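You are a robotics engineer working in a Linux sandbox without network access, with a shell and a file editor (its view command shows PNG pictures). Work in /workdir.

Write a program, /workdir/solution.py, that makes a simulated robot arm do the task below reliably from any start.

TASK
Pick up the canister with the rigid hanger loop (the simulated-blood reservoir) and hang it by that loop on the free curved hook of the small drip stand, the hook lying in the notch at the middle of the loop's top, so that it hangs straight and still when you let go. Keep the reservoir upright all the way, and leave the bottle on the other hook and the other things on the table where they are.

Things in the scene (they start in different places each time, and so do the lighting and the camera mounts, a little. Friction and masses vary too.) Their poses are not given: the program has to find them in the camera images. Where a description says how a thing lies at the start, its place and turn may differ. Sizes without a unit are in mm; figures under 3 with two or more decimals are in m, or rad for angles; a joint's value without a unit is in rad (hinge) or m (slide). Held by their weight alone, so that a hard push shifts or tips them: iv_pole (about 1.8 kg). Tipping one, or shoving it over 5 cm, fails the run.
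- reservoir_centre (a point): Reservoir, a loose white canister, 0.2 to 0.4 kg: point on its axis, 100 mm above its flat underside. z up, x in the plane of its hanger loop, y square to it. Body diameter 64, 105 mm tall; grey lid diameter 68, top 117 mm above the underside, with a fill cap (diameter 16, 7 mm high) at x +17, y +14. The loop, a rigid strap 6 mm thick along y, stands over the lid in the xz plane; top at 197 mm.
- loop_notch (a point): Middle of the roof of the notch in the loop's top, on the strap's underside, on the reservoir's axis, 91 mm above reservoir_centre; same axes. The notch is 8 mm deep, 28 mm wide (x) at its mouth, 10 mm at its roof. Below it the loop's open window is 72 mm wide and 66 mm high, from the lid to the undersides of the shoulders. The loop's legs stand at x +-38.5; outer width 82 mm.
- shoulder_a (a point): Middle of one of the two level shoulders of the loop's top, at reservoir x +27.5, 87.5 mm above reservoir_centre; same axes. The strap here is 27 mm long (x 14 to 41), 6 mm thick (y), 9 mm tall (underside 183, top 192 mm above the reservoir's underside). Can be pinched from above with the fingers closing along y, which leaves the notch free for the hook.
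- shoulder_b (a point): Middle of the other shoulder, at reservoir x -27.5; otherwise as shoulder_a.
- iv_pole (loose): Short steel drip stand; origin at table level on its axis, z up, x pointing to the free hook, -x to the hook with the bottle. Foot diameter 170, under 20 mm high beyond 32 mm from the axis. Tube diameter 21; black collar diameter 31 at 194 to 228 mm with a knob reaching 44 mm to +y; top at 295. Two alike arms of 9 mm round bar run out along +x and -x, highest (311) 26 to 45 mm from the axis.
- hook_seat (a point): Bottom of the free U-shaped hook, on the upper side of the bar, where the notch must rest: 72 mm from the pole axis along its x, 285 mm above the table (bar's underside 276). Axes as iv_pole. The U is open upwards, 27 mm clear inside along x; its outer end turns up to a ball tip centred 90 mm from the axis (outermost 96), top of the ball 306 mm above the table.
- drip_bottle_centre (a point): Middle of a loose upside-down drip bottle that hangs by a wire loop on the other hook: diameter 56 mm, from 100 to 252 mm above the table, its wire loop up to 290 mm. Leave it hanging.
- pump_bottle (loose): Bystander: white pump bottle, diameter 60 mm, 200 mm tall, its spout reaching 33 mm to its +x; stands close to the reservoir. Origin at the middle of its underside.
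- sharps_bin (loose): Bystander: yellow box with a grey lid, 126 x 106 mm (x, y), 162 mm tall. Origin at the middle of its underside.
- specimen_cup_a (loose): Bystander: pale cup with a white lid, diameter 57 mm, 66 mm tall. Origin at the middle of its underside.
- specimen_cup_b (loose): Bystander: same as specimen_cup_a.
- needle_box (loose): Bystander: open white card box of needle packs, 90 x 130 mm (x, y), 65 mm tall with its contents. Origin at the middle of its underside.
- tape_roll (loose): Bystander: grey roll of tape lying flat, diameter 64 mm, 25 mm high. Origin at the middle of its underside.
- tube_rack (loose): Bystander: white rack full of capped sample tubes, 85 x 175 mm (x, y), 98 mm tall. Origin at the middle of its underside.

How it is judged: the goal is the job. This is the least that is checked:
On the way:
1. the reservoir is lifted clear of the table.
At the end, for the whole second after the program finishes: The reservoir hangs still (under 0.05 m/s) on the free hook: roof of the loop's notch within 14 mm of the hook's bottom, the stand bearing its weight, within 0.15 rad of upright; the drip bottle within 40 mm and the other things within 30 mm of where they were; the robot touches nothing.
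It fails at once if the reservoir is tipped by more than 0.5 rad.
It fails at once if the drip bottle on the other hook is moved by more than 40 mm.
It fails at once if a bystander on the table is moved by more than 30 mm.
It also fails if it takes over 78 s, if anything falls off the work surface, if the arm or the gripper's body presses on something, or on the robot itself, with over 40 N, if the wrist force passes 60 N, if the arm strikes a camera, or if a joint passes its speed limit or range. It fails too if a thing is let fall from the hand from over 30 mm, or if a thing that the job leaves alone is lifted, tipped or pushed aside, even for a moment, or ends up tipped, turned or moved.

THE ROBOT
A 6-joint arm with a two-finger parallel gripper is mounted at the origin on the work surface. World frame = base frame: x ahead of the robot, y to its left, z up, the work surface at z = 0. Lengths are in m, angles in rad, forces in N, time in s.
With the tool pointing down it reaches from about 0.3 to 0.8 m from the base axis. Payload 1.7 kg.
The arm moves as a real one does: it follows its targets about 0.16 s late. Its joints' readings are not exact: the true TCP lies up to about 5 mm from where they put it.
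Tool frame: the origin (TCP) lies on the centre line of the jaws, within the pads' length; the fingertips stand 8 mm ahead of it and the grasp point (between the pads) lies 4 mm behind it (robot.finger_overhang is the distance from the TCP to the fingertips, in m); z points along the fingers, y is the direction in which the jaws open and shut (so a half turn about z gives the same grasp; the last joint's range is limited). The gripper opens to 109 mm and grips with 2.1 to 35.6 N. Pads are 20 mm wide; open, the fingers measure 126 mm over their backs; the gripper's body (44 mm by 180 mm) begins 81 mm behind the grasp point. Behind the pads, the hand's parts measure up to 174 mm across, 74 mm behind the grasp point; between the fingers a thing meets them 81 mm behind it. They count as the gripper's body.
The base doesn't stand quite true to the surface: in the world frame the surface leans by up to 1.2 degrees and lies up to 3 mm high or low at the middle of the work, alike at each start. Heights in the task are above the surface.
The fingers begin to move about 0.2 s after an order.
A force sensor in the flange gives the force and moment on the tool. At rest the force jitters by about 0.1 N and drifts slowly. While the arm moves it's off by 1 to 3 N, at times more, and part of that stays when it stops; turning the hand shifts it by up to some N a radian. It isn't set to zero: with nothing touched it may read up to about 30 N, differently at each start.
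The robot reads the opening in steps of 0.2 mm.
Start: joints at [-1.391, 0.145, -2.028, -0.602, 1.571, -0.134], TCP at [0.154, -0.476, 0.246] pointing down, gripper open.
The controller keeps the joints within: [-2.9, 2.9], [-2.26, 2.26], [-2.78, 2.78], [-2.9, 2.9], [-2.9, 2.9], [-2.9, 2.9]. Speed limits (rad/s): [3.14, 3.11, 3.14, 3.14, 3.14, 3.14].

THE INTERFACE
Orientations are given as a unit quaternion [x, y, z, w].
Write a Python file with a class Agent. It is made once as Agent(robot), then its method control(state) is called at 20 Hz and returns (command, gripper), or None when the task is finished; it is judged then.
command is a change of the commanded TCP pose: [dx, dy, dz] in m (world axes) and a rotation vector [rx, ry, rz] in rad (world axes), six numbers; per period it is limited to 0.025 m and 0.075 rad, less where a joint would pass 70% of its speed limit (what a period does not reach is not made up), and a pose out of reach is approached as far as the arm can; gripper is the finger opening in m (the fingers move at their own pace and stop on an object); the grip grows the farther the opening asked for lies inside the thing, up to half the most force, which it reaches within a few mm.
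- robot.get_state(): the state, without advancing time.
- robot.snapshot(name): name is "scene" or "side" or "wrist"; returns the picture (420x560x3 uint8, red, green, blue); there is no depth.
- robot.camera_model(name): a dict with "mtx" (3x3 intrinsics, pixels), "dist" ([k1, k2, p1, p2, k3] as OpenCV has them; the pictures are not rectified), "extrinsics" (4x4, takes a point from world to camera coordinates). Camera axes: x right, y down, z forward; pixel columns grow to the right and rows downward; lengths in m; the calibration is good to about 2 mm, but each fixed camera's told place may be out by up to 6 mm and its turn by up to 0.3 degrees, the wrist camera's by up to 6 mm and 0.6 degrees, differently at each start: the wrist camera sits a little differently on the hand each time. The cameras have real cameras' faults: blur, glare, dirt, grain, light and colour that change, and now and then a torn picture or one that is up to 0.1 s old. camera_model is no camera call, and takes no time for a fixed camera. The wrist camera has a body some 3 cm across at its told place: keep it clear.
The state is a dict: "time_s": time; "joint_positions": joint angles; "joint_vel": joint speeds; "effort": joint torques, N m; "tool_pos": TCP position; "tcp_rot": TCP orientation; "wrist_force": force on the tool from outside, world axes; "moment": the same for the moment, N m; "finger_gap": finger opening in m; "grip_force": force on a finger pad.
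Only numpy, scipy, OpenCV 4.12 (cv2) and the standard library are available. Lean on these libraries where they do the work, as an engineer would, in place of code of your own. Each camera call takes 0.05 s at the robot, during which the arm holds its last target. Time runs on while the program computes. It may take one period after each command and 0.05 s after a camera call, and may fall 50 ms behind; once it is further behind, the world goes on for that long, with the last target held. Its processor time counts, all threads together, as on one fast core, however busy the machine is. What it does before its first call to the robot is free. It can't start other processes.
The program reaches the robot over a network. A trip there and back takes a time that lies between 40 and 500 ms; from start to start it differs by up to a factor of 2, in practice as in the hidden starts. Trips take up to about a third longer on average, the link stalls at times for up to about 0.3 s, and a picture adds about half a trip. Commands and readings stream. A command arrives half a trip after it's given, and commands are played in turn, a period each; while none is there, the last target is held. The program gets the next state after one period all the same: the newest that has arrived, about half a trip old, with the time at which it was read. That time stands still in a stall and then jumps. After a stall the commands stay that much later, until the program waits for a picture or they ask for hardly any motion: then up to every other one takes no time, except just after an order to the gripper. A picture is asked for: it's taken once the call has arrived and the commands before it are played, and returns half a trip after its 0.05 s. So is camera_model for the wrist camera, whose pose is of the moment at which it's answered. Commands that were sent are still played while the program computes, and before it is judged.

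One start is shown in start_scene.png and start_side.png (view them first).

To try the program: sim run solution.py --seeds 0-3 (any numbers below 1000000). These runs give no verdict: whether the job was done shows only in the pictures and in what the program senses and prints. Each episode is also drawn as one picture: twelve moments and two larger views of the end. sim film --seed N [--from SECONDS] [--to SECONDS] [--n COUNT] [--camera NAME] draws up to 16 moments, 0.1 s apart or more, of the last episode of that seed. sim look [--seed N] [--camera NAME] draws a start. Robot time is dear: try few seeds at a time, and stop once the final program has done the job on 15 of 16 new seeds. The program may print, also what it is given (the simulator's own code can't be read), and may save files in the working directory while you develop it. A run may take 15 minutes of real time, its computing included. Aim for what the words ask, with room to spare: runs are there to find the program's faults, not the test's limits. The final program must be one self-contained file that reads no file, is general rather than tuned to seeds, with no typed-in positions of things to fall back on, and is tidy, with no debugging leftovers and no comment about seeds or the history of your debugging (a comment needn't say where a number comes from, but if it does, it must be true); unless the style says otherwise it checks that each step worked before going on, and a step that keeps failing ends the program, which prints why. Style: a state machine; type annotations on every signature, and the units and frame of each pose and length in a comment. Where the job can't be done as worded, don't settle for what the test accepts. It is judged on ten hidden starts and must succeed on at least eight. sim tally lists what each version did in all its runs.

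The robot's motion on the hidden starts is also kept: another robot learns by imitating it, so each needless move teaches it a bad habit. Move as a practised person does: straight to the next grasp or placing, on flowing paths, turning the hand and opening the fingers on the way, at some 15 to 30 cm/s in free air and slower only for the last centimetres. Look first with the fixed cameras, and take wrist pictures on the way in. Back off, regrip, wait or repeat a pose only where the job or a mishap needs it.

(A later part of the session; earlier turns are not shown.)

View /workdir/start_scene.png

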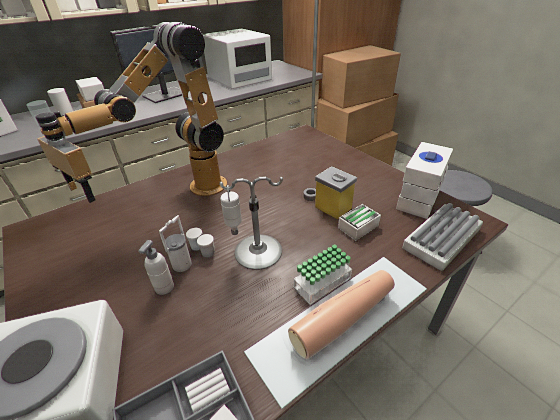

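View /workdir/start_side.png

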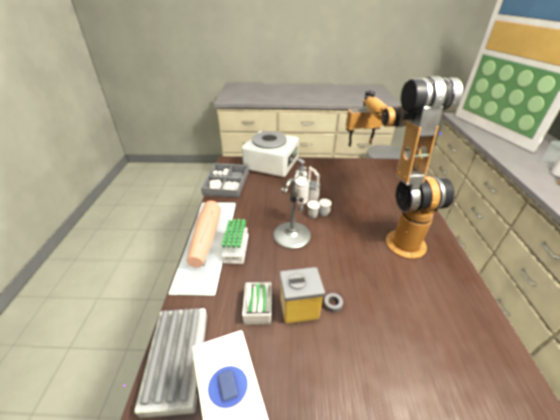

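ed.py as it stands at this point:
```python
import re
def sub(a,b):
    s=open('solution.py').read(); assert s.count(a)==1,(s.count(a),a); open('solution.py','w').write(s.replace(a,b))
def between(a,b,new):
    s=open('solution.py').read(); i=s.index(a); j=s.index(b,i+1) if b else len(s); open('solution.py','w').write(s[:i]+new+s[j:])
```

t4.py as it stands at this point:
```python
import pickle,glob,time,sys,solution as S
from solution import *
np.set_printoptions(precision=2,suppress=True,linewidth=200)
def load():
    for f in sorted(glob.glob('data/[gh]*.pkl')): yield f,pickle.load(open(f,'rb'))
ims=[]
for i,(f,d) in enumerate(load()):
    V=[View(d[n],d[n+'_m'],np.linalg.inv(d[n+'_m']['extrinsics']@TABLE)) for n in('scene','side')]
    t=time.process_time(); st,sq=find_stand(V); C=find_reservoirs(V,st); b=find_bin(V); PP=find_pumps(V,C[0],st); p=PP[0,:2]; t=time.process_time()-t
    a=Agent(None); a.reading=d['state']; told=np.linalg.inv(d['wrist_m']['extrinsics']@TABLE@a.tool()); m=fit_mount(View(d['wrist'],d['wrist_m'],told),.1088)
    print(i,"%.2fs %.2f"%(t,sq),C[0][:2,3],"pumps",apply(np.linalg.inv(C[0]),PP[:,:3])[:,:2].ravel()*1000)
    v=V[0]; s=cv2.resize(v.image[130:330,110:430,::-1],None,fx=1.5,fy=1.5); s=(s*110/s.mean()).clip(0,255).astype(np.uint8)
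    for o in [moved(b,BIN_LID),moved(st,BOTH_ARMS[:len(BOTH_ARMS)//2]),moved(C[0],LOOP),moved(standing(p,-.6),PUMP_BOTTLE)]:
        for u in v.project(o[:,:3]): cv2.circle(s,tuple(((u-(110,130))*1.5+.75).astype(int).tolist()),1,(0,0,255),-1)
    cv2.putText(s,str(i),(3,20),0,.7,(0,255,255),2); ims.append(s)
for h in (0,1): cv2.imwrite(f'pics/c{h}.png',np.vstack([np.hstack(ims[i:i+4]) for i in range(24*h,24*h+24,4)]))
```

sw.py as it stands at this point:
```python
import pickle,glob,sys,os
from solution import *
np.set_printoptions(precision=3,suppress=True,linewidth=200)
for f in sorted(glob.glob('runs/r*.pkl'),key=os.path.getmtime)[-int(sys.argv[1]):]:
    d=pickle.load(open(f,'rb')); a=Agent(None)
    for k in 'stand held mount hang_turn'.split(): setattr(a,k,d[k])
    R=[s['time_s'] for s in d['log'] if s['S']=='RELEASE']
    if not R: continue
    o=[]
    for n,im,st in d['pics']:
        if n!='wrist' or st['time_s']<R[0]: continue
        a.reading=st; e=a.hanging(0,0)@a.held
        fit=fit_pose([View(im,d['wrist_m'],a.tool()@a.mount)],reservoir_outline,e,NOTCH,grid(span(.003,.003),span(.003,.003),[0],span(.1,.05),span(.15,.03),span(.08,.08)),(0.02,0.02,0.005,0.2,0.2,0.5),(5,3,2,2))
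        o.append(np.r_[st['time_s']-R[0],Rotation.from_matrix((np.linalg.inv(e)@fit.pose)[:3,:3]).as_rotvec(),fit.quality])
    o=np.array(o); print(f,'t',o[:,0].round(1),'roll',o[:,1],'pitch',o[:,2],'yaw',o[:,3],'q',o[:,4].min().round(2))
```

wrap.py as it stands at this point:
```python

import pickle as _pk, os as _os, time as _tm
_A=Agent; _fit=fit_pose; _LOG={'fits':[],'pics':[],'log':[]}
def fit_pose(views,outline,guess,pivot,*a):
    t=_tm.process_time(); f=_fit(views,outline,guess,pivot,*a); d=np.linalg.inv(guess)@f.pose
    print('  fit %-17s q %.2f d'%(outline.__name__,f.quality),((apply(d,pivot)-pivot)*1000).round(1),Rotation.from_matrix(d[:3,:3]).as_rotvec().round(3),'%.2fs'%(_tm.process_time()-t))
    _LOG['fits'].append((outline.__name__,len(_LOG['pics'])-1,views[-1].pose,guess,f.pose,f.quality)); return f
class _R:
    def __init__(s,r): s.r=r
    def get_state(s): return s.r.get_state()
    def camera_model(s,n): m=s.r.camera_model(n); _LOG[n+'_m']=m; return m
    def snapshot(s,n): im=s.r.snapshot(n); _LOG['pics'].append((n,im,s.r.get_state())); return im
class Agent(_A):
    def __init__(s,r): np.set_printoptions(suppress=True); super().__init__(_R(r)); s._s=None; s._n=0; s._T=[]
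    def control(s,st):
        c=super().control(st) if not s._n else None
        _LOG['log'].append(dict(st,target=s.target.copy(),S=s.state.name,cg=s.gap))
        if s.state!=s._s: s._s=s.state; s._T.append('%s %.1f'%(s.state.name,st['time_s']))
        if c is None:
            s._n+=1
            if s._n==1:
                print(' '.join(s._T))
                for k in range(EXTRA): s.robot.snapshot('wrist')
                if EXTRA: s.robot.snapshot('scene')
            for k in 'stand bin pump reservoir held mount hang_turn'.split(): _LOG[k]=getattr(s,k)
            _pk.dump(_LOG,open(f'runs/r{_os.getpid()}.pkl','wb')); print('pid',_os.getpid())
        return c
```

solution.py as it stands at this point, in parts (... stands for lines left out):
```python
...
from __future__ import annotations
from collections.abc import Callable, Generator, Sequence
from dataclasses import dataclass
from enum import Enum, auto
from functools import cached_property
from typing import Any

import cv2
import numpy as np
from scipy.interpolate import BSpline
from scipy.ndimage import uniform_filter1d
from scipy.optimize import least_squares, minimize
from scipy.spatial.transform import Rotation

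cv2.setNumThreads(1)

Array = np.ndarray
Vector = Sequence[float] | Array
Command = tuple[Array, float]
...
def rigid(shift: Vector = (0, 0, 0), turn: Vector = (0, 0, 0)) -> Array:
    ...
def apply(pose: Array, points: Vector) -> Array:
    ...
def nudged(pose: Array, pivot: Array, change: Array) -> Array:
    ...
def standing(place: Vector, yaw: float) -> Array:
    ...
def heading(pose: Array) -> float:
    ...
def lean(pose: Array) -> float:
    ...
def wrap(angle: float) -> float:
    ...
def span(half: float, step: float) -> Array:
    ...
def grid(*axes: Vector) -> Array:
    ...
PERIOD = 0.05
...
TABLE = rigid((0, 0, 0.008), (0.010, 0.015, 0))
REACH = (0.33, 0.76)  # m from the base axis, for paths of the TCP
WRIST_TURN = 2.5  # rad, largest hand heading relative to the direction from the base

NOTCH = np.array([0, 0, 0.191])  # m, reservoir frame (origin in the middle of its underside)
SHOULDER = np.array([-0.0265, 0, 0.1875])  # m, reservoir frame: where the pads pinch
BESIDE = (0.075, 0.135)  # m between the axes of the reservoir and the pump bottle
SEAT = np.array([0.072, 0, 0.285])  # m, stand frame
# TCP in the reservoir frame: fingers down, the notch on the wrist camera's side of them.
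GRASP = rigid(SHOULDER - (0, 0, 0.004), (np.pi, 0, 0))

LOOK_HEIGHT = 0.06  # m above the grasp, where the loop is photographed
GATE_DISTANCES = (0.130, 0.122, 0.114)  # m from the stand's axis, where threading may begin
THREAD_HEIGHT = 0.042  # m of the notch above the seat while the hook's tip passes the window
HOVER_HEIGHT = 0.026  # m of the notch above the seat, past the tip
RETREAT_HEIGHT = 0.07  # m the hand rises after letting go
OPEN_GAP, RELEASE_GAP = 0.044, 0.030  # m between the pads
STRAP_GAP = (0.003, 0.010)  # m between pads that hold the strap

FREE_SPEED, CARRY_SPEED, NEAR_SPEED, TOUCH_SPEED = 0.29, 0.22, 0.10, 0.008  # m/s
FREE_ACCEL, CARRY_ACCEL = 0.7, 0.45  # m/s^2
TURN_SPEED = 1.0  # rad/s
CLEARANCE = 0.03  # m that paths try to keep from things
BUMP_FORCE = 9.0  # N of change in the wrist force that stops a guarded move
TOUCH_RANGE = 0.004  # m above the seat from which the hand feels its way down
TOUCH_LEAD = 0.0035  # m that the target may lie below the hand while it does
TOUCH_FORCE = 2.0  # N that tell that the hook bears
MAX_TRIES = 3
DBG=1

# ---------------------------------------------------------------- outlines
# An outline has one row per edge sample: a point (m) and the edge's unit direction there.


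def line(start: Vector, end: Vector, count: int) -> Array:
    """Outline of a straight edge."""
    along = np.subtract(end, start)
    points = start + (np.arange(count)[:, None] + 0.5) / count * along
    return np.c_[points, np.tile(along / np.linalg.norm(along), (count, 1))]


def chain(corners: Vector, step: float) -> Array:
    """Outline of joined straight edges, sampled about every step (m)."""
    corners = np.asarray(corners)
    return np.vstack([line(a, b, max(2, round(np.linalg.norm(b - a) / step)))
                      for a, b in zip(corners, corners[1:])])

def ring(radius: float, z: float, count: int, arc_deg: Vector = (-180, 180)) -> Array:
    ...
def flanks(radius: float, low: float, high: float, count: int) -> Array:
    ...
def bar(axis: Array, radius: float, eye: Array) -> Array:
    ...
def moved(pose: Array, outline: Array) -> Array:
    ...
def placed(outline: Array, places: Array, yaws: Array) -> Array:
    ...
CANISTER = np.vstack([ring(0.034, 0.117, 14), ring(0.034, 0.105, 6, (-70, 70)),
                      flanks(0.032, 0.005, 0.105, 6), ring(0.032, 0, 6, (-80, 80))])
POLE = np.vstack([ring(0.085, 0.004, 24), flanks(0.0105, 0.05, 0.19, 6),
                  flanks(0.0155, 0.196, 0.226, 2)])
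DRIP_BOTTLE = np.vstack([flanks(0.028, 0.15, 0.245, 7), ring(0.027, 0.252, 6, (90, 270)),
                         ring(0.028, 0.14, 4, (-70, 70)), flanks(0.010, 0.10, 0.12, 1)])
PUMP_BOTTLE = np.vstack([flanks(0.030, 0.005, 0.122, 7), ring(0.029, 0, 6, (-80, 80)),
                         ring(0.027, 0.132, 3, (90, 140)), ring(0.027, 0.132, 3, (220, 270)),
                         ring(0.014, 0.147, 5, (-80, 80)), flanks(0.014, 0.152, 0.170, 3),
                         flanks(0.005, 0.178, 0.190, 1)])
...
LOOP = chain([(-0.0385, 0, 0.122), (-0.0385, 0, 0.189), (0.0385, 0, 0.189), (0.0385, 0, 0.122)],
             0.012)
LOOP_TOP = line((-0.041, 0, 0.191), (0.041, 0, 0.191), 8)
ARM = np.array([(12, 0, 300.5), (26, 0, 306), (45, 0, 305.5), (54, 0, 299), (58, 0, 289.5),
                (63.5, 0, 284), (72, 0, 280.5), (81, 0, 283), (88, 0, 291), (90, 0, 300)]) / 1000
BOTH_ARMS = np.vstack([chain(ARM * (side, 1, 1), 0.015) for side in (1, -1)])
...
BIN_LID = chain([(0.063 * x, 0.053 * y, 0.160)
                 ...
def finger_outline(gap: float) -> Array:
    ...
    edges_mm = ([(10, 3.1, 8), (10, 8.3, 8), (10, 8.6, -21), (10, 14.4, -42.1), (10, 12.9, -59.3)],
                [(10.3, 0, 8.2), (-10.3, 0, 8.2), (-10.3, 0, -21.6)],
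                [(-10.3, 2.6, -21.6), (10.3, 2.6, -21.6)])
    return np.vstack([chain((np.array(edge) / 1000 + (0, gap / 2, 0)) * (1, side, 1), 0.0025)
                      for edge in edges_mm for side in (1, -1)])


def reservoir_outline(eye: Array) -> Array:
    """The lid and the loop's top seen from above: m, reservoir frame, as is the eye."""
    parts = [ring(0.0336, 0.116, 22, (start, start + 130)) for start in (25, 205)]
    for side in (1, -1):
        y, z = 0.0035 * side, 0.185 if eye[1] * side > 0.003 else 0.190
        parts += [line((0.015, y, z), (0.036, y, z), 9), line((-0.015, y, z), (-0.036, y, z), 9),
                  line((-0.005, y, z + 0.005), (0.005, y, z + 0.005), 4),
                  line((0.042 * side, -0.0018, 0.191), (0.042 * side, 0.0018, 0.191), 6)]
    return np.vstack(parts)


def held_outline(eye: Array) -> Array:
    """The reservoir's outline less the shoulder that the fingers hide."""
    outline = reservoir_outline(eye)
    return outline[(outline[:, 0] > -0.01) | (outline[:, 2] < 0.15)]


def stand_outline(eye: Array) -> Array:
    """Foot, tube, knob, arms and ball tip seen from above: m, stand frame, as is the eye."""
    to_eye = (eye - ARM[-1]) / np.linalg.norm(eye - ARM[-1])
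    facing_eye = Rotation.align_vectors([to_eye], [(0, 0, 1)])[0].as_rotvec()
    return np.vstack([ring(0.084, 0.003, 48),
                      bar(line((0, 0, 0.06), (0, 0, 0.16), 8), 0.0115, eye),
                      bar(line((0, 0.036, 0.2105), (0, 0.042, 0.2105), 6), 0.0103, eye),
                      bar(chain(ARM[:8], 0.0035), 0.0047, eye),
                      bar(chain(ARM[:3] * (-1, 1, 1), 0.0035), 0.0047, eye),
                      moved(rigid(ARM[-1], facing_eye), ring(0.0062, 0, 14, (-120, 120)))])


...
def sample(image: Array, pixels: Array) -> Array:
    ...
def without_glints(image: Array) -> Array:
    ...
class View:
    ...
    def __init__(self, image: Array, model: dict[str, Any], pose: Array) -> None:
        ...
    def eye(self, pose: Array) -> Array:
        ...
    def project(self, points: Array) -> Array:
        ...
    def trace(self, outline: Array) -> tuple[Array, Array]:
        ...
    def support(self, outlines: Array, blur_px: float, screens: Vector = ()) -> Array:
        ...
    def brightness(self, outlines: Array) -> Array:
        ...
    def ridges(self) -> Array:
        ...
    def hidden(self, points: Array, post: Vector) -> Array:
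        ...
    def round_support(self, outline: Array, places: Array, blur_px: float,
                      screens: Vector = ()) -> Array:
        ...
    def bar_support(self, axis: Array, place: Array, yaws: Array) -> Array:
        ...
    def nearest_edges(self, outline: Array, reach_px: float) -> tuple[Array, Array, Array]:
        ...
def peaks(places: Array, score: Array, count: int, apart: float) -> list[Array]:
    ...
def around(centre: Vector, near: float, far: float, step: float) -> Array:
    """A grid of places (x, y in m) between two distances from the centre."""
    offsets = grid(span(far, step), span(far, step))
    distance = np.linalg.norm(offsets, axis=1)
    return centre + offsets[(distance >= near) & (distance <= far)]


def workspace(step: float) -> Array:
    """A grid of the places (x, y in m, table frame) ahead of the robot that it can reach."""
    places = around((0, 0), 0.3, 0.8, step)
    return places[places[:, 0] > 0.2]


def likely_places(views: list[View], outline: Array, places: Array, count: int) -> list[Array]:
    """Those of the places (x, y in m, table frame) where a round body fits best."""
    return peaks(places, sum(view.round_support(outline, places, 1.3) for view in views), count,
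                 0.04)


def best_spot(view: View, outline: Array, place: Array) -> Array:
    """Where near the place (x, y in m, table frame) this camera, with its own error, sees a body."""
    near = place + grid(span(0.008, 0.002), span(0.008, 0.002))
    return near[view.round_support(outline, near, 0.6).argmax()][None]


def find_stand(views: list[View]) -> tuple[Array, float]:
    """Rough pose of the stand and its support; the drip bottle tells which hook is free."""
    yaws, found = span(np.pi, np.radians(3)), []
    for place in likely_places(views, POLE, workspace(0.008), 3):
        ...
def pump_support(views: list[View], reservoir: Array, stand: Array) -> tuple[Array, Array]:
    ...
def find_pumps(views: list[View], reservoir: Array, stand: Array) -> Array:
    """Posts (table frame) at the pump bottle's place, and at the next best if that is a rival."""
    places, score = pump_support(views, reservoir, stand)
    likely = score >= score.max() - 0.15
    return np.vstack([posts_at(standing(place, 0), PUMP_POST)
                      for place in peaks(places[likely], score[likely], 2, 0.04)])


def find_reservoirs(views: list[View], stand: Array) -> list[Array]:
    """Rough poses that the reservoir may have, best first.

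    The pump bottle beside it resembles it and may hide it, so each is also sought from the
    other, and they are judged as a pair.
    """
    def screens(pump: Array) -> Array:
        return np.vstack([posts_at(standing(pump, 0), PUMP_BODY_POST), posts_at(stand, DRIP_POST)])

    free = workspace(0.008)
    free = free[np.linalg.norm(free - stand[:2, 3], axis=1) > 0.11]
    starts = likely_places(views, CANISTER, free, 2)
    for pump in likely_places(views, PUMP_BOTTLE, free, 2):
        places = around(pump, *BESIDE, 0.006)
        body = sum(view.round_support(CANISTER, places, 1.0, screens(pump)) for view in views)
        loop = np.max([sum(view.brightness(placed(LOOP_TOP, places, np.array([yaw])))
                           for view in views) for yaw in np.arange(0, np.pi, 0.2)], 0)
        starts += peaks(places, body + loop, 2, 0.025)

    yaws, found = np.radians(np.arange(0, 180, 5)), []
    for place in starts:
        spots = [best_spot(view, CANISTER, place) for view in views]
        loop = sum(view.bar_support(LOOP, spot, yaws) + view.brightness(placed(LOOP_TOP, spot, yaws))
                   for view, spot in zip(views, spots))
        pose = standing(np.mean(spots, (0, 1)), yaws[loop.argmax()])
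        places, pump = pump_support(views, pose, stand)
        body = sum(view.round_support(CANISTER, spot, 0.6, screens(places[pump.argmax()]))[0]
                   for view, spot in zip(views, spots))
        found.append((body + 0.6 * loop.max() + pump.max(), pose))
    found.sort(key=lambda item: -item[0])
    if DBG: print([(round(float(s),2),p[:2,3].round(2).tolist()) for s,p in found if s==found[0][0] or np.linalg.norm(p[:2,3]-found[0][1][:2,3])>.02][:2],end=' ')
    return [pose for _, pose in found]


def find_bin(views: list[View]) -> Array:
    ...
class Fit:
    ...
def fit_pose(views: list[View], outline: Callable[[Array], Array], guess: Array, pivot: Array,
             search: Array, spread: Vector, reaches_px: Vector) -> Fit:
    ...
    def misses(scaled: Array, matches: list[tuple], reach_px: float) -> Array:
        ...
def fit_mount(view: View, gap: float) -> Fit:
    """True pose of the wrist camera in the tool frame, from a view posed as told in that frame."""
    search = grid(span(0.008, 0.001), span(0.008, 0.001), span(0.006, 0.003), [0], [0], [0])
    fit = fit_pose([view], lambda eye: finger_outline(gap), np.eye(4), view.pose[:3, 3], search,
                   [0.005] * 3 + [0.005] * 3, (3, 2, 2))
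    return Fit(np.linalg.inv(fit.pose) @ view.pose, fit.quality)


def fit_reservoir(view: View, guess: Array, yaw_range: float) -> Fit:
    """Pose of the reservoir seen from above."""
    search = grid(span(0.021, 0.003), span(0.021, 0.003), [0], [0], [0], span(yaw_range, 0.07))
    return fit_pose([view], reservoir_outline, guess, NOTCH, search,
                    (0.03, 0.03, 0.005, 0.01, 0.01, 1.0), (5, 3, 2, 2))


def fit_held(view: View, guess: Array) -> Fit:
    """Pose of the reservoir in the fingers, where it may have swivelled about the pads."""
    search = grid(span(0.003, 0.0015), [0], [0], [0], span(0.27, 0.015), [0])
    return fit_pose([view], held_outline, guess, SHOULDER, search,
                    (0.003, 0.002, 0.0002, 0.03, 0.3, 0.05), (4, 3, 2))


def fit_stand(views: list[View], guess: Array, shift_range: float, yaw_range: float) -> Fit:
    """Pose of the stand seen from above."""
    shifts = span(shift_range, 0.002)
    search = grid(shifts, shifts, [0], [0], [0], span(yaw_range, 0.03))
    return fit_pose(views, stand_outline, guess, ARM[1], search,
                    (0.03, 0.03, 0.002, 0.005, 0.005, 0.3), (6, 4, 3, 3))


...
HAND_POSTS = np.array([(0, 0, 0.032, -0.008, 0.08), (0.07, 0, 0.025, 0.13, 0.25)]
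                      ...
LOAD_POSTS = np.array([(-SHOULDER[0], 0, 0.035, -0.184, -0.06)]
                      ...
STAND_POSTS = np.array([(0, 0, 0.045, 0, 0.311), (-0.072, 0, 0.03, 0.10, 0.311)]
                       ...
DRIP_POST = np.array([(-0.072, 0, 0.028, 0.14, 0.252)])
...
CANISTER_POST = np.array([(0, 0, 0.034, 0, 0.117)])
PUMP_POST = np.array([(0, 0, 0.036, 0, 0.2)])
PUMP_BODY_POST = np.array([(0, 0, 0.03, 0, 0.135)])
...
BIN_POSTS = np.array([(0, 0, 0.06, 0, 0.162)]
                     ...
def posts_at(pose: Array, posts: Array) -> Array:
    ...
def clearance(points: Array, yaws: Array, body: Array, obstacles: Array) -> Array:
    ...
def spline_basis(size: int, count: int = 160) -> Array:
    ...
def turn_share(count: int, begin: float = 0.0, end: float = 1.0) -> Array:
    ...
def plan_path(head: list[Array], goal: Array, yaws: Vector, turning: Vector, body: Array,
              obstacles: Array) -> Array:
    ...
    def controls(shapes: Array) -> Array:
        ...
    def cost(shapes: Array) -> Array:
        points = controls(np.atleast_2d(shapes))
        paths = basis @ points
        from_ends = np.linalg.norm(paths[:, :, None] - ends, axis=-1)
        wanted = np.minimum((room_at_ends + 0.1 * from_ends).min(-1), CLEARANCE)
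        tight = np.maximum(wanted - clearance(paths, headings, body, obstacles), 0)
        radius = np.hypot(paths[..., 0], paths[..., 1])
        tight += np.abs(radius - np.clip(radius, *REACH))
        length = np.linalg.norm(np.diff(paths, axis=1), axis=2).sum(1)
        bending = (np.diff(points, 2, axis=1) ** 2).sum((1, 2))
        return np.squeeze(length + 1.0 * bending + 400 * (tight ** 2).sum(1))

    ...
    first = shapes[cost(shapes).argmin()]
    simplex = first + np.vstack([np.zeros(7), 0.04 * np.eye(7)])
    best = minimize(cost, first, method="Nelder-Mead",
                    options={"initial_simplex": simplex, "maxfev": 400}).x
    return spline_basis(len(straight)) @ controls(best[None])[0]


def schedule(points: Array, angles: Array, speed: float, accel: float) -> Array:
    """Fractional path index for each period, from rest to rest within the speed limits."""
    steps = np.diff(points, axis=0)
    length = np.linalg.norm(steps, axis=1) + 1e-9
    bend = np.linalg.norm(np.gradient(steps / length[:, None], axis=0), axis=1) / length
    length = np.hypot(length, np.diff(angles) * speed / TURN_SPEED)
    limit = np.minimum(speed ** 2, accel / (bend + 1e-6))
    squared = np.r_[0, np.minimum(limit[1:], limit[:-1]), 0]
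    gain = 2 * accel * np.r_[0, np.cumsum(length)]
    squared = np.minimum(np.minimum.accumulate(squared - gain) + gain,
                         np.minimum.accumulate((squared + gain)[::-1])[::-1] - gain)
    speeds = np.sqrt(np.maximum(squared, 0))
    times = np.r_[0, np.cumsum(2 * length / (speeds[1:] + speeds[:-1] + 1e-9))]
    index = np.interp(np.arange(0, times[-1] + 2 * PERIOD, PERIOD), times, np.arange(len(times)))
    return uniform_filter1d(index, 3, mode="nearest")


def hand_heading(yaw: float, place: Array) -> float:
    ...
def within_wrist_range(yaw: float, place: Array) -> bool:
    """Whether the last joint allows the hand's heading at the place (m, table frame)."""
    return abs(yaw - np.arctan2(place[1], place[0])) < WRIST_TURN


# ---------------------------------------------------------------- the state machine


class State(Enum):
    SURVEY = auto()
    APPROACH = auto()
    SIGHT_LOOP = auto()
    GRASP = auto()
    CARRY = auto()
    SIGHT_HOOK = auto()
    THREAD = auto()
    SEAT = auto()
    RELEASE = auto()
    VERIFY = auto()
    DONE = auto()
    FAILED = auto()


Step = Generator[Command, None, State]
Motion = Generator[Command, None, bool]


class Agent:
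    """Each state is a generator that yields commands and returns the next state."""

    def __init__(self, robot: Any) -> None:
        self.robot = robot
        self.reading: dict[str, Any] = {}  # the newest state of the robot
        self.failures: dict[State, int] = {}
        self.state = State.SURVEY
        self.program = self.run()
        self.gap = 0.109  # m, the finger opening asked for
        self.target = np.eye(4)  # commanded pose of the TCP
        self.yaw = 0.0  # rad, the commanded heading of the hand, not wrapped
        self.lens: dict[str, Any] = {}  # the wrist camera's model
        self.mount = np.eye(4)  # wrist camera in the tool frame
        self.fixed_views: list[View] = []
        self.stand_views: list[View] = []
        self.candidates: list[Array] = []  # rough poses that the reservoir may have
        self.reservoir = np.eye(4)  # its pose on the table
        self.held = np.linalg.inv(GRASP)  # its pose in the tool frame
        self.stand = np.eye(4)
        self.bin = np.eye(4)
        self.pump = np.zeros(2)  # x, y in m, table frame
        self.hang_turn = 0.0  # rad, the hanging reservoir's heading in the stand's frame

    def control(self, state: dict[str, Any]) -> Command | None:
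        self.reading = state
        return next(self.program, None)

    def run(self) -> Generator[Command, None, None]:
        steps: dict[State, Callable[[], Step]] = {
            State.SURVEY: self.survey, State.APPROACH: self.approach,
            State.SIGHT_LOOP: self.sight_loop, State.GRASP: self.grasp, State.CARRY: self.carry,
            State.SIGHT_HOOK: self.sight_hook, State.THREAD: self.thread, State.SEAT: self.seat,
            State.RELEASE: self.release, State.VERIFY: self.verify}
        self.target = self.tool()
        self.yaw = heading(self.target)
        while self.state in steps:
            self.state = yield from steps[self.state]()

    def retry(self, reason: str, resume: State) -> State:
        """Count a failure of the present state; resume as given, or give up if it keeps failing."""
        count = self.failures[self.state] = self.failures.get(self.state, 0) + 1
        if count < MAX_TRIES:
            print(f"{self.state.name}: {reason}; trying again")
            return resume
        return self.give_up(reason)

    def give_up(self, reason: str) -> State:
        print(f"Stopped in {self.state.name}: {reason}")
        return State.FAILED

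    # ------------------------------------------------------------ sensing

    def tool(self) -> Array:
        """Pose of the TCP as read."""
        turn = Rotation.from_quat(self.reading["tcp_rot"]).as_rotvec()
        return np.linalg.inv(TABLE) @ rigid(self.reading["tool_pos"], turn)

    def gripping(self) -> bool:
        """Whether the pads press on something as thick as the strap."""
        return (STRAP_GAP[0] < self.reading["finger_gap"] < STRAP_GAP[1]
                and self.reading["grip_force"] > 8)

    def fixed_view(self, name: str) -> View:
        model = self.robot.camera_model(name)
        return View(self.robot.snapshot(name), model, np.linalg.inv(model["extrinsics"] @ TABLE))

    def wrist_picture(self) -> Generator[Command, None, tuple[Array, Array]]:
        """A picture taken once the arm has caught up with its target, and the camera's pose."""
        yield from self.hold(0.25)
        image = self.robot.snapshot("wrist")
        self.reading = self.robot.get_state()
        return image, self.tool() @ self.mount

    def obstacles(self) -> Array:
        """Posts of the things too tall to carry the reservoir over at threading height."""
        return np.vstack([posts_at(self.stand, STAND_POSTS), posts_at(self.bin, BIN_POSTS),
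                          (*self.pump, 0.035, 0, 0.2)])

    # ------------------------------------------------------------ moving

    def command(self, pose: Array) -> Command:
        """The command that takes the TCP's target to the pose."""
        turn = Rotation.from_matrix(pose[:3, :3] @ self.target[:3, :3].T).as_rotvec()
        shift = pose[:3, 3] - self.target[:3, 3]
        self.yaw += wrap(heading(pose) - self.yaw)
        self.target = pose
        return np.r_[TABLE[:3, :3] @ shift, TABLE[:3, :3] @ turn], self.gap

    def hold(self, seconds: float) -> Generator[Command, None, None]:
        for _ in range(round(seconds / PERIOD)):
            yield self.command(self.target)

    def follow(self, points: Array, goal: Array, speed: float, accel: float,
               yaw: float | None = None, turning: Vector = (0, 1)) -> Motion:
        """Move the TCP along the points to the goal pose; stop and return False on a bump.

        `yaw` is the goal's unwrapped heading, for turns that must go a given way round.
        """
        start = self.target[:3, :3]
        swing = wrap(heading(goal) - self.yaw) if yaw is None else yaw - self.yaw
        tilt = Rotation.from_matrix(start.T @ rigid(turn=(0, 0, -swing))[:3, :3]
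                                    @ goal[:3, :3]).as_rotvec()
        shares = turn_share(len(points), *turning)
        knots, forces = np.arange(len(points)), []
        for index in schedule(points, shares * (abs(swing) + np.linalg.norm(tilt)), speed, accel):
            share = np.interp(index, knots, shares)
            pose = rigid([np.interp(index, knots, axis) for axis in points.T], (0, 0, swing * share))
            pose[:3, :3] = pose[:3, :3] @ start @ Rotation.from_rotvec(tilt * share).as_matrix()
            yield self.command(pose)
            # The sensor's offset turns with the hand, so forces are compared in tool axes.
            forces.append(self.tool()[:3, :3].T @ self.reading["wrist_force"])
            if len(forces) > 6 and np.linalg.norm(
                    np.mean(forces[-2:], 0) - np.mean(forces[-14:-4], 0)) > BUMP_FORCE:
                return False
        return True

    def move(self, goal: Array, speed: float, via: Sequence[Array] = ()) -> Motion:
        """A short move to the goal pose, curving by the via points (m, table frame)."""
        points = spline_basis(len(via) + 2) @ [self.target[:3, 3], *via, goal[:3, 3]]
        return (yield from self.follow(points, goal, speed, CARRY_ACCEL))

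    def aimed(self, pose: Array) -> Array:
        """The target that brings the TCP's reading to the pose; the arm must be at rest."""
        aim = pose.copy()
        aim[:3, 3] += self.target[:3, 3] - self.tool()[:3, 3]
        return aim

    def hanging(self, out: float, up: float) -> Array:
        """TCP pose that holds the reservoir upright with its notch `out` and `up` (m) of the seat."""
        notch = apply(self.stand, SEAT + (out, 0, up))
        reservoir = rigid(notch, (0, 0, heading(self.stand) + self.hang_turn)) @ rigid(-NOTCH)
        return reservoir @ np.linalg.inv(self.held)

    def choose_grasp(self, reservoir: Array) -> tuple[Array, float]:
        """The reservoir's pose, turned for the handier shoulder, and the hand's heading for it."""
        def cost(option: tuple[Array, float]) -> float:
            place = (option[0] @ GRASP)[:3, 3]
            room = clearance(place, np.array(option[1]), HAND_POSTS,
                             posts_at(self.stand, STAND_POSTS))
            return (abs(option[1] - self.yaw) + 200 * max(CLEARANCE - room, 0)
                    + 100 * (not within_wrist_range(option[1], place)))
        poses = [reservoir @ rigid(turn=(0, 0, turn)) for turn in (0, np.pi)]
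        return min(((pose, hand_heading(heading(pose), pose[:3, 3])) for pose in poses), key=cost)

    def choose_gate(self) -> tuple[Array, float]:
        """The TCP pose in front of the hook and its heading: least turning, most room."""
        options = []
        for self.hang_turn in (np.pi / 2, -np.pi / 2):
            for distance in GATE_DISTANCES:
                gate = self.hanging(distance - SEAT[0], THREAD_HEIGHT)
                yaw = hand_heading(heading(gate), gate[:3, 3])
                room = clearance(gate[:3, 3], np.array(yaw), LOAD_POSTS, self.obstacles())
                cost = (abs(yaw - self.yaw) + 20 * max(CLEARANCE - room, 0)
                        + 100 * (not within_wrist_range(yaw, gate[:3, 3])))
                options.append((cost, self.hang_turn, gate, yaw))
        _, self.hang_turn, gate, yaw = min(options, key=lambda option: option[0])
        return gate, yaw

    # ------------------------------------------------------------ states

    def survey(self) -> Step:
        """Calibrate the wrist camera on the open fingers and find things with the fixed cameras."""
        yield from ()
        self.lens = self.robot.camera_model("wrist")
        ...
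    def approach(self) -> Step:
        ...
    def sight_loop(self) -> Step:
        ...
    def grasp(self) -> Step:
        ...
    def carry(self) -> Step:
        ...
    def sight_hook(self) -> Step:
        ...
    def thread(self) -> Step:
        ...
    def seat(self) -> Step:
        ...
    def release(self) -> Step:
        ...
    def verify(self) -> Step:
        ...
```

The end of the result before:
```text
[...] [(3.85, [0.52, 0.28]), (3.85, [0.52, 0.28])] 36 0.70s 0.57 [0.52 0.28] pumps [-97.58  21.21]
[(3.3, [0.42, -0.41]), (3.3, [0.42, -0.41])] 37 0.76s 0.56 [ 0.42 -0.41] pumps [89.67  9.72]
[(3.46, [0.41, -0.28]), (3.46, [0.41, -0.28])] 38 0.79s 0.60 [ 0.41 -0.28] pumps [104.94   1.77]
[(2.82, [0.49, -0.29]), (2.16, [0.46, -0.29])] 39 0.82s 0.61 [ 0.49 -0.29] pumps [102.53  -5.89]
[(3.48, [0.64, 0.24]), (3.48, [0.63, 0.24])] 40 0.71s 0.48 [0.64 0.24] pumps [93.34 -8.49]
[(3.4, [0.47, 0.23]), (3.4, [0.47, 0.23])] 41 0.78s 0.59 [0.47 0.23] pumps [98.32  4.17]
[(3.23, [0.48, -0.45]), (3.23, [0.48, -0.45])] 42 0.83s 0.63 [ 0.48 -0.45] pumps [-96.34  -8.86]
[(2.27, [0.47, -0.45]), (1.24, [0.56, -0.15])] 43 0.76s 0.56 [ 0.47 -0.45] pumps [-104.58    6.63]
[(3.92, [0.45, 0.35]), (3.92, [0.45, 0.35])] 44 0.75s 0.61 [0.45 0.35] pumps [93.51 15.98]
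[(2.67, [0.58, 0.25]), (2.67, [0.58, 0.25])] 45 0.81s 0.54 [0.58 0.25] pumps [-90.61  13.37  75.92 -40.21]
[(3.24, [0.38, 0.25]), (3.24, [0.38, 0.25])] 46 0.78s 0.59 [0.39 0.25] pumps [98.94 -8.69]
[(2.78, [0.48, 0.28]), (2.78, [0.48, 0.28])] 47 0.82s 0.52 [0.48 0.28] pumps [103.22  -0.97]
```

```bash
cd /workdir; python3 - <<'E'
from ed import *
between("    if DBG:","    return [pose for _","")
sub("\nDBG=1","")
E
cat > t7.py <<'E'
import pickle,glob,sys,os,time
from multiprocessing import Pool
from solution import *
D=[pickle.load(open(f,'rb')) for f in sorted(glob.glob('data/[gh]*.pkl'))]
def one(a):
    i,k=a;d=D[i];g=np.random.default_rng(i*10+k);V=[]
    for n in('scene','side'):
        P=np.linalg.inv(d[n+'_m']['extrinsics']@TABLE);im=d[n]
        if k: P=P@rigid(g.normal(0,.002,3),g.normal(0,.0012,3)); im=(im+g.normal(0,im.mean()*.03,im.shape)).clip(0,255).astype(np.uint8)
        V.append(View(im,d[n+'_m'],P))
    t=time.process_time();st=find_stand(V)[0];b=find_bin(V)
    C=find_reservoirs(V,st,b) if find_reservoirs.__code__.co_argcount==3 else find_reservoirs(V,st)
    return st,C[0],b,time.process_time()-t
if not os.path.exists('lab.pkl'):
    L=Pool(4).map(one,[(i,0) for i in range(48)]); L[25]=(L[25][0],standing((.49,-.35),1.2),L[25][2],0); pickle.dump(L,open('lab.pkl','wb'))
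L=pickle.load(open('lab.pkl','rb'));A=[(i,k) for i in range(48) for k in range(4)];R=Pool(4).map(one,A);E=[]
for (i,k),r in zip(A,R):
    e=[np.linalg.norm(r[j][:2,3]-L[i][j][:2,3]) for j in range(3)]+[abs(wrap(heading(r[0])-heading(L[i][0]))),abs(wrap(2*(heading(r[1])-heading(L[i][1])))/2)]
    if max(e[:3])>.022 or e[3]>.2 or e[4]>.3: print(i,k,np.round(e,3))
print('time',np.mean([r[3] for r in R]))
E
export OPENBLAS_NUM_THREADS=1; python3 t7.py
python3 - <<'E'
from ed import *
between("def workspace(","def best_spot",'''def workspace(step: float) -> Array:
    """A grid of the places (x, y in m, table frame) ahead of the robot that it can reach."""
    places = around((0, 0), 0.3, 0.8, step)
    return places[places[:, 0] > 0.2]


def likely_places(views: list[View], outline: Array, places: Array, count: int) -> list[Array]:
    """Those of the places (x, y in m, table frame) where a round body fits best.

    Each camera's support is the best among a place's neighbours, as the cameras disagree a little.
    """
    neighbours = KDTree(places).query(places, 9)[1]
    score = sum(view.round_support(outline, places, 1.0)[neighbours].max(1) for view in views)
    return peaks(places, score[neighbours].mean(1), count, 0.04)


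''')
sub("from scipy.spatial.transform","from scipy.spatial import KDTree\nfrom scipy.spatial.transform")
sub("def find_reservoirs(views: list[View], stand: Array)","def find_reservoirs(views: list[View], stand: Array, sharps_bin: Array)")
sub('''    free = workspace(0.008)
    free = free[np.linalg.norm(free - stand[:2, 3], axis=1) > 0.11]
    starts = likely_places(views, CANISTER, free, 2)
    for pump in likely_places(views, PUMP_BOTTLE, free, 2):''','''    free = workspace(0.007)
    for thing in (stand, sharps_bin):
        free = free[np.linalg.norm(free - thing[:2, 3], axis=1) > 0.11]
    starts = likely_places(views, CANISTER, free, 3)
    for pump in likely_places(views, PUMP_BOTTLE, free, 2):''')
E
echo; python3 t7.py
```

```text
25 0 [0.    0.705 0.    0.    1.025]
25 1 [0.002 0.705 0.007 0.052 1.025]
25 2 [0.    0.851 0.    0.    1.243]
25 3 [0.001 0.701 0.    0.    0.589]
43 1 [0.001 0.314 0.01  0.    0.611]
time 0.7024127262708332

time 0.8753150774010416
```

```bash
cd /workdir; python3 - <<'E'
from ed import *
between("def fit_reservoir(","def fit_stand",'''def fit_reservoir(view: View, guess: Array, shift_range: float, yaw_range: float) -> Fit:
    """Pose of the standing reservoir seen from above."""
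    shifts = span(shift_range, 0.003)
    search = grid(shifts, shifts, [0], [0], [0], span(yaw_range, 0.07))
    return fit_pose([view], reservoir_outline, guess, NOTCH, search,
                    (0.03, 0.03, 0.003, 0.005, 0.005, 1.0), (5, 3, 2, 2))


def seek_reservoir(view: View, near: Array) -> Fit:
    """Pose of the standing reservoir anywhere around a place (x, y in m, table frame)."""
    places = around(near, 0, 0.15, 0.003)
    lids = peaks(places, view.round_support(ring(0.0336, 0.116, 32), places, 1.5), 4, 0.03)
    return max((fit_reservoir(view, standing(lid, 0), 0.006, np.pi / 2) for lid in lids),
               key=lambda fit: fit.quality)


def fit_held(view: View, guess: Array, pivot: Array) -> Fit:
    """Pose of the reservoir in the fingers (tool frame); it may have swivelled about the pivot."""
    search = grid(span(0.003, 0.0015), [0], [0], [0], span(0.27, 0.015), [0])
    return fit_pose([view], held_outline, guess, pivot, search,
                    (0.003, 0.002, 0.0002, 0.03, 0.3, 0.05), (4, 3, 2))


def fit_hanging(view: View, guess: Array) -> Fit:
    """Pose of the reservoir on the hook, where it may swing."""
    shifts = span(0.006, 0.003)
    search = grid(shifts, shifts, [0], span(0.08, 0.04), span(0.16, 0.04), span(0.08, 0.08))
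    return fit_pose([view], reservoir_outline, guess, NOTCH, search,
                    (0.02, 0.02, 0.003, 0.2, 0.2, 0.5), (5, 3, 2, 2))


''')
sub("    SEAT = auto()","    ALIGN = auto()\n    SEAT = auto()")
sub("    DONE = auto()","    REGRIP = auto()\n    DONE = auto()")
between("            State.SIGHT_HOOK: self.sight_hook","        self.target = self.tool()",'''            State.SIGHT_HOOK: self.sight_hook, State.THREAD: self.thread, State.ALIGN: self.align,
            State.SEAT: self.seat, State.RELEASE: self.release, State.VERIFY: self.verify,
            State.REGRIP: self.regrip}
''')
sub("        self.pump = np.zeros(2)  # x, y in m, table frame\n","        self.pumps = np.empty((0, 5))  # posts where the pump bottle may stand, table frame\n")
sub("# its pose on the table","# its pose when last seen out of the hand")
sub("        self.stand = np.eye(4)\n","        self.pivot = SHOULDER  # m, reservoir frame: the point whose place in the hand is known\n        self.stand = np.eye(4)\n")
sub("(*self.pump, 0.035, 0, 0.2)])","self.pumps])")
sub('''    def follow(self, points: Array, goal: Array, speed: float, accel: float,
''','''    def follow(self, points: Array, goal: Array, pace: Pace,
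''')
sub("shares * (abs(swing) + np.linalg.norm(tilt)), speed, accel):","shares * (abs(swing) + np.linalg.norm(tilt)), pace):")
sub("> BUMP_FORCE:","> pace.bump:")
sub("def move(self, goal: Array, speed: float,","def move(self, goal: Array, pace: Pace,")
sub("self.follow(points, goal, speed, CARRY_ACCEL))","self.follow(points, goal, pace))")
sub("def schedule(points: Array, angles: Array, speed: float, accel: float)","def schedule(points: Array, angles: Array, pace: Pace)")
sub("    steps = np.diff(points, axis=0)\n","    steps, speed, accel = np.diff(points, axis=0), pace.speed, pace.accel\n")
between("FREE_SPEED, CARRY","MAX_TRIES",'''TURN_SPEED = 1.0  # rad/s
CLEARANCE = 0.035  # m that paths try to keep from things
TOUCH_SPEED = 0.005  # m/s while the hand feels for the seat
TOUCH_RANGE = 0.0025  # m above the seat from which it does
TOUCH_LEAD = 0.002  # m that the target may then lie below the hand
TOUCH_FORCE = 1.5  # N that tell that the hook bears
SEAT_TOLERANCE = 0.006  # m between the notch and the seat that still count as seated
MAX_LEAN, MAX_SWAY = 0.07, 0.05  # rad: the hanging reservoir's tilt, and the range it sways over
''')
sub("MAX_TRIES = 3\n",'''MAX_TRIES = 3


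@dataclass(frozen=True)
class Pace:
    """Limits of a move."""

    speed: float  # m/s
    accel: float  # m/s^2
    bump: float  # N of sudden change in the wrist force that stop it


FREE, LADEN, CLOSE = Pace(0.29, 0.7, 12.0), Pace(0.23, 0.5, 12.0), Pace(0.12, 0.45, 5.0)
''')
sub("(0.130, 0.122, 0.114)","(0.138, 0.128, 0.118)")
sub("1.0 * bending + 400","1.0 * bending + 600")
between("    # ------------------------------------------------------------ states",None,'''    def pinch(self) -> Motion:
        """Come down over the reservoir's shoulder and pinch it; on failure, go back up."""
        above, opening = self.target, self.gap
        goal = self.aimed(upright(apply(self.reservoir, NOTCH), heading(self.reservoir)) @ GRASP)
        if (yield from self.move(goal, CLOSE, [goal[:3, 3] + (0, 0, z) for z in (0.04, 0.02)])):
            self.gap = 0.0
            for _ in range(round(2.0 / PERIOD)):
                yield from self.hold(PERIOD)
                if self.gripping():
                    self.held = np.linalg.inv(GRASP)
                    return True
            self.gap = opening
            yield from self.hold(0.5)
        yield from self.move(above, LADEN)
        return False

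    def measure(self, earlier: list[View], shift_range: float, yaw_range: float) -> Motion:
        """Update the stand's pose and the reservoir's in the fingers from a wrist picture."""
        image, camera = yield from self.wrist_picture()
        views = earlier + [View(without_glints(image), self.lens, camera)]
        held = fit_held(View(image, self.lens, self.mount), self.held, self.pivot)
        stand = fit_stand(views, self.stand, shift_range, yaw_range)
        if held.quality < 0.45 or stand.quality < 0.4:
            return False
        self.held, self.stand, self.stand_views = held.pose, stand.pose, views
        return True

    # ------------------------------------------------------------ states

    def survey(self) -> Step:
        """Calibrate the wrist camera on the open fingers and find things with the fixed cameras."""
        yield from self.hold(PERIOD)
        self.lens = self.robot.camera_model("wrist")
        told = np.linalg.inv(self.lens["extrinsics"] @ TABLE @ self.tool())
        mount = fit_mount(View(self.robot.snapshot("wrist"), self.lens, told),
                          self.reading["finger_gap"])
        if mount.quality < 0.6:
            return self.retry("the wrist camera does not show the fingers clearly", State.SURVEY)
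        self.mount = mount.pose
        self.fixed_views = [self.fixed_view("scene"), self.fixed_view("side")]
        self.stand, support = find_stand(self.fixed_views)
        if support < 0.25:
            return self.retry("the fixed cameras do not show the stand", State.SURVEY)
        self.bin = find_bin(self.fixed_views)
        self.candidates = find_reservoirs(self.fixed_views, self.stand, self.bin)
        return State.APPROACH

    def approach(self) -> Step:
        """Go to just above the loop, turning the hand and setting the fingers on the way."""
        self.reservoir, yaw = self.choose_grasp(self.candidates[0])
        self.pumps = find_pumps(self.fixed_views, self.reservoir, self.stand)
        goal = rigid((0, 0, LOOK_HEIGHT)) @ self.reservoir @ GRASP
        self.gap, turning = OPEN_GAP, (0, 0.9)
        points = plan_path([self.target[:3, 3]], goal[:3, 3], (self.yaw, yaw), turning,
                           HAND_POSTS, self.obstacles())
        if not (yield from self.follow(points, goal, FREE, yaw, turning)):
            return self.give_up("the hand met something on its way to the reservoir")
        return State.SIGHT_LOOP

    def sight_loop(self) -> Step:
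        """Measure the reservoir's pose with the wrist camera."""
        place = self.reservoir[:2, 3]
        for _ in range(2):
            image, camera = yield from self.wrist_picture()
            view = View(image, self.lens, camera)
            fit = fit_reservoir(view, self.reservoir, 0.021, 0.28)
            if fit.quality < 0.8:
                fit = max(fit, seek_reservoir(view, place), key=lambda found: found.quality)
            if fit.quality > 0.6:
                break
        else:
            self.candidates.sort(key=lambda pose: np.linalg.norm(pose[:2, 3] - place) < 0.08)
            return self.retry("the loop is not in the picture", State.APPROACH)
        self.reservoir = self.candidates[0] = fit.pose
        if np.cos(heading(fit.pose) - self.yaw) < 0:
            self.reservoir = fit.pose @ HALF_TURN
        if (np.linalg.norm(fit.pose[:2, 3] - place) > 0.03
                or abs(wrap(heading(self.reservoir) - self.yaw)) > 0.5):
            return self.retry("the loop is not where it seemed from afar", State.APPROACH)
        self.pumps = find_pumps(self.fixed_views + [view], self.reservoir, self.stand)
        return State.GRASP

    def grasp(self) -> Step:
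        """Take hold of the standing reservoir."""
        if not (yield from self.pinch()):
            return self.retry("the fingers did not close on the strap", State.SIGHT_LOOP)
        return State.CARRY

    def carry(self) -> Step:
        """Lift the reservoir straight out from its neighbours and bring it in front of the hook."""
        gate, yaw = self.choose_gate()
        start, turning = self.target[:3, 3], (0.2, 0.95)
        head = [start, start + (0, 0, 0.07), np.r_[start[:2], gate[2, 3]]]
        points = plan_path(head, gate[:3, 3], (self.yaw, yaw), turning, LOAD_POSTS,
                           self.obstacles())
        if not (yield from self.follow(points, gate, LADEN, yaw, turning)):
            return self.give_up("the reservoir met something on its way to the stand")
        if not self.gripping():
            return self.give_up("the reservoir is no longer in the fingers")
        return State.SIGHT_HOOK

    def sight_hook(self) -> Step:
        """Measure the hook's pose, and how the reservoir sits in the fingers."""
        if not (yield from self.measure([], 0.02, 0.18)):
            return self.retry("the loop or the hook is not clear in the picture", State.SIGHT_HOOK)
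        return State.THREAD

    def thread(self) -> Step:
        """Pass the loop over the hook's tip."""
        gate = self.target
        via = [self.aimed(self.hanging(out, THREAD_HEIGHT))[:3, 3] for out in (0.04, 0.012, 0)]
        if not (yield from self.move(self.aimed(self.hanging(0, HOVER_HEIGHT)), CLOSE, via)):
            yield from self.move(gate, LADEN)
            return self.retry("the loop struck the hook", State.SIGHT_HOOK)
        return State.ALIGN

    def align(self) -> Step:
        """Measure again with the notch right above the seat."""
        if not (yield from self.measure(self.stand_views[:1], 0.006, 0.06)):
            return self.retry("the loop or the hook is not clear in the picture", State.ALIGN)
        return State.SEAT

    def seat(self) -> Step:
        """Lower the notch until the hook bears; pressing harder would tilt the loop in the pads."""
        hover, seat_height = self.target, self.hanging(0, 0)[2, 3]
        lead = TOUCH_LEAD + self.tool()[2, 3] - hover[2, 3]
        near = self.aimed(self.hanging(0, TOUCH_RANGE))
        forces = [self.reading["wrist_force"][2]] * 2
        if (yield from self.move(near, CLOSE, [near[:3, 3] + (0, 0, 0.008)])):
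            for _ in range(round(4.0 / PERIOD)):
                height = self.tool()[2, 3]
                forces.append(self.reading["wrist_force"][2])
                bears = min(forces[-2:]) - np.median(forces[:-2]) > TOUCH_FORCE
                if bears and abs(height - seat_height) < SEAT_TOLERANCE:
                    return State.RELEASE
                if height < seat_height - SEAT_TOLERANCE:
                    break
                # The target never leads the arm by much, which bounds the force on a late reading.
                drop = np.clip(self.target[2, 3] - height + lead, 0, TOUCH_SPEED * PERIOD)
                yield self.command(rigid((0, 0, -drop)) @ self.target)
        yield from self.move(hover, LADEN)
        return self.retry("the hook did not take the weight at the seat's height", State.ALIGN)

    def release(self) -> Step:
        """Let go and rise clear."""
        self.gap = RELEASE_GAP
        for _ in range(round(2.0 / PERIOD)):
            yield from self.hold(PERIOD)
            if self.reading["finger_gap"] > STRAP_GAP[1]:
                break
        else:
            return self.retry("the fingers did not open", State.RELEASE)
        if not (yield from self.move(rigid((0, 0, RETREAT_HEIGHT)) @ self.target, LADEN)):
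            return self.give_up("the hand caught on something as it rose")
        return State.VERIFY

    def verify(self) -> Step:
        """See in three pictures that the reservoir hangs straight and still on the seat."""
        image, camera = yield from self.wrist_picture()
        images = [image] + [self.robot.snapshot("wrist") for _ in range(2)]
        expected = self.hanging(0, 0) @ self.held
        fits = [fit_hanging(View(image, self.lens, camera), expected) for image in images]
        poses = np.array([fit.pose for fit in fits if fit.quality > 0.5])
        if len(poses) < 2:
            return self.retry("the reservoir is not to be seen on the hook", State.VERIFY)
        notch = np.mean([apply(pose, NOTCH) for pose in poses], 0)
        miss = np.linalg.norm(notch - apply(self.stand, SEAT))
        tilts = poses[:, :2, 2]
        lean, sway = np.linalg.norm(tilts, axis=1).max(), np.linalg.norm(np.ptp(tilts, 0))
        report = (f"notch {1000 * miss:.1f} mm from the seat, lean {lean:.3f} rad, "
                  f"sway {sway:.3f} rad")
        if miss > SEAT_TOLERANCE or lean > MAX_LEAN or sway > MAX_SWAY:
            self.reservoir = upright(notch, heading(poses[-1]))
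            return self.retry(report, State.REGRIP)
        print(f"The reservoir hangs on the hook: {report}")
        return State.DONE

    def regrip(self) -> Step:
        """Catch a reservoir that swings or hangs askew, and raise it to be seated afresh."""
        if not (yield from self.pinch()):
            return self.retry("the fingers did not close on the strap", State.VERIFY)
        self.pivot = NOTCH
        if not (yield from self.move(rigid((0, 0, HOVER_HEIGHT)) @ self.target, LADEN)):
            return self.give_up("the loop caught on the hook")
        return State.ALIGN
''')
between("def lean(","def wrap","")
sub("# TCP in the reservoir frame","HALF_TURN = rigid(turn=(0, 0, np.pi))\n# TCP in the reservoir frame")
sub("poses = [reservoir @ rigid(turn=(0, 0, turn)) for turn in (0, np.pi)]","poses = (reservoir, reservoir @ HALF_TURN)")
sub('''        reservoir = rigid(notch, (0, 0, heading(self.stand) + self.hang_turn)) @ rigid(-NOTCH)
        return reservoir @ np.linalg.inv(self.held)''','''        return upright(notch, heading(self.stand) + self.hang_turn) @ np.linalg.inv(self.held)''')
sub('''CLOSE = Pace(0.29, 0.7, 12.0), Pace(0.23, 0.5, 12.0), Pace(0.12, 0.45, 5.0)
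''','''CLOSE = Pace(0.29, 0.7, 12.0), Pace(0.23, 0.5, 12.0), Pace(0.12, 0.45, 5.0)


def upright(notch: Array, yaw: float) -> Array:
    """Pose of the upright reservoir with its notch at a point (m, table frame)."""
    return rigid(notch, (0, 0, yaw)) @ rigid(-NOTCH)

''')
E
sed -i "s/stand bin pump reservoir/stand bin pumps reservoir/" wrap.py
cat > t8.py <<'E'
import pickle,glob,os,sys
from solution import *
import solution as S
np.set_printoptions(precision=2,suppress=True,linewidth=200)
for f in sorted(glob.glob('runs/r*.pkl'),key=os.path.getmtime)[int(sys.argv[1]):]:
    d=pickle.load(open(f,'rb')); L=d['log']; o={}
    F=np.array([Rotation.from_quat(s['tcp_rot']).inv().apply(s['wrist_force']) for s in L])
    for i in range(14,len(L)):
        if L[i]['S']==L[i-7]['S']: o[L[i]['S']]=max(o.get(L[i]['S'],0),np.linalg.norm(F[i-1:i+1].mean(0)-F[i-13:i-3].mean(0)).round(1))
    print(f,{k[:5]:float(v) for k,v in o.items()},'vel',np.array([np.abs(p[2]['joint_vel']).max()*1000 for p in d['pics'][3:7]]))
    R=[x for x in d['fits'] if x[0]=='reservoir_outline'][0]; v=View(d['pics'][R[1]][1],d['wrist_m'],R[2]); T=R[4]
    FV=[View([p[1] for p in d['pics'] if p[0]==n][0],d[n+'_m'],np.linalg.inv(d[n+'_m']['extrinsics']@TABLE)) for n in('scene','side')]
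    P=find_pumps(FV+[v],T,d['stand']); s=seek_reservoir(v,P[0,:2])
    wrong=[fit_reservoir(v,T@standing((x,y),a),.021,.28).quality for x,y,a in[(.1,0,0),(-.1,0,0),(0,0,1.5),(0,0,.8),(.05,0,0),(-.05,0,0)]]
    print('   pumps',apply(np.linalg.inv(T),P[:,:3])[:,:2].ravel()*1000,'seek %.2f %.1f'%(s.quality,1000*np.linalg.norm(apply(s.pose,NOTCH)-apply(T,NOTCH))),'wrong q',np.array(wrong))
    H=[x for x in d['fits'] if x[0]=='stand_outline']
    if len(H)<2: continue
    V=[View(without_glints(d['pics'][x[1]][1]),d['wrist_m'],x[2]) for x in H[:2]]; ref=fit_stand(V,standing(H[1][4][:2,3],heading(H[1][4])),.006,.06); g=np.random.default_rng(0)
    E=[]
    for k in range(6):
        q=fit_stand(V[:1],standing(ref.pose[:2,3]+g.normal(0,.007,2),heading(ref.pose)+g.normal(0,.06)),.02,.18); q2=fit_stand(V,q.pose,.006,.06)
        E.append(np.r_[[(apply(np.linalg.inv(ref.pose)@x.pose,SEAT)-SEAT)*1000 for x in(q,q2)]].ravel())
    print('   stand q %.2f/%.2f'%(q.quality,q2.quality),'max err',np.abs(E).max(0),'wrong q',np.array([fit_stand(V[:1],ref.pose@standing(p,a),.02,.18).quality for p,a in[((0,.04),0),((0,0),.5),((.04,0),0)]]))
E
python3 t8.py 0
```

```text
runs/r6934.pkl {'APPRO': 3.4, 'GRASP': 1.6, 'CARRY': 6.5, 'THREA': 1.5, 'SEAT': 10.4, 'RELEA': 11.6, 'VERIF': 0.6} vel [11.39  4.71  5.5  12.83]
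   pumps [-96.16   9.47] seek 0.99 0.1 wrong q [0.15 0.38 0.6  0.49 0.29 0.37]
   stand q 0.64/0.64 max err [0.96 0.73 1.16 0.13 0.11 0.33] wrong q [0.19 0.32 0.2 ]
runs/r6933.pkl {'APPRO': 2.6, 'GRASP': 2.1, 'CARRY': 6.1, 'THREA': 1.8, 'SEAT': 9.2, 'RELEA': 10.4} vel [ 7.34  5.36 11.38  6.31]
   pumps [93.33 -8.15] seek 0.94 0.1 wrong q [0.27 0.23 0.45 0.47 0.47 0.43]
   stand q 0.59/0.61 max err [0.72 0.2  0.94 0.03 0.03 0.06] wrong q [0.22 0.32 0.32]
runs/r6931.pkl {'APPRO': 3.3, 'GRASP': 2.0, 'CARRY': 5.5, 'THREA': 1.7, 'SEAT': 9.6, 'RELEA': 11.8, 'VERIF': 0.8} vel [12.96  3.68  4.92  6.14]
   pumps [-96.62   7.37] seek 0.99 0.1 wrong q [0.21 0.44 0.54 0.54 0.46 0.37]
   stand q 0.53/0.61 max err [0.68 0.4  0.2  0.05 0.08 0.19] wrong q [0.19 0.34 0.34]
runs/r10977.pkl {'APPRO': 4.5, 'GRASP': 1.7, 'CARRY': 5.5, 'THREA': 1.3, 'SEAT': 2.2, 'RELEA': 1.1} vel [12.77  4.33 11.36  3.67]
   pumps [-96.47  -9.07] seek 0.99 0.0 wrong q [0.17 0.2  0.52 0.57 0.23 0.35]
   stand q 0.54/0.57 max err [1.71 0.39 0.88 1.65 0.32 0.41] wrong q [0.2  0.32 0.27]
runs/r10981.pkl {'APPRO': 3.8, 'GRASP': 1.3, 'CARRY': 7.4, 'THREA': 1.6, 'SEAT': 7.9, 'RELEA': 6.1} vel [7.1  2.21 9.91 2.63]
   pumps [98.34 10.63] seek 0.96 0.0 wrong q [0.31 0.49 0.66 0.68 0.61 0.47]
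   stand q 0.61/0.62 max err [0.21 0.07 0.22 0.02 0.02 0.04] wrong q [0.23 0.39 0.21]
runs/r10976.pkl {'APPRO': 3.2, 'GRASP': 1.1, 'CARRY': 7.1, 'THREA': 1.7, 'SEAT': 8.4, 'RELEA': 6.8} vel [18.71  3.33 13.67  3.79]
   pumps [103.37  -9.36] seek 0.90 0.0 wrong q [0.3  0.25 0.46 0.57 0.58 0.39]
   stand q 0.59/0.62 max err [0.27 0.43 0.64 0.03 0.02 0.13] wrong q [0.18 0.33 0.33]
runs/r10984.pkl {'APPRO': 3.1, 'GRASP': 1.2, 'CARRY': 5.7, 'THREA': 1.0, 'SEAT': 7.8, 'RELEA': 6.0} vel [20.14  6.87 18.03  5.92]
   pumps [-105.8    -4.18] seek 0.94 0.3 wrong q [0.06 0.35 0.49 0.55 0.37 0.31]
   stand q 0.56/0.57 max err [0.17 0.43 0.77 0.08 0.14 0.26] wrong q [0.23 0.42 0.24]
```

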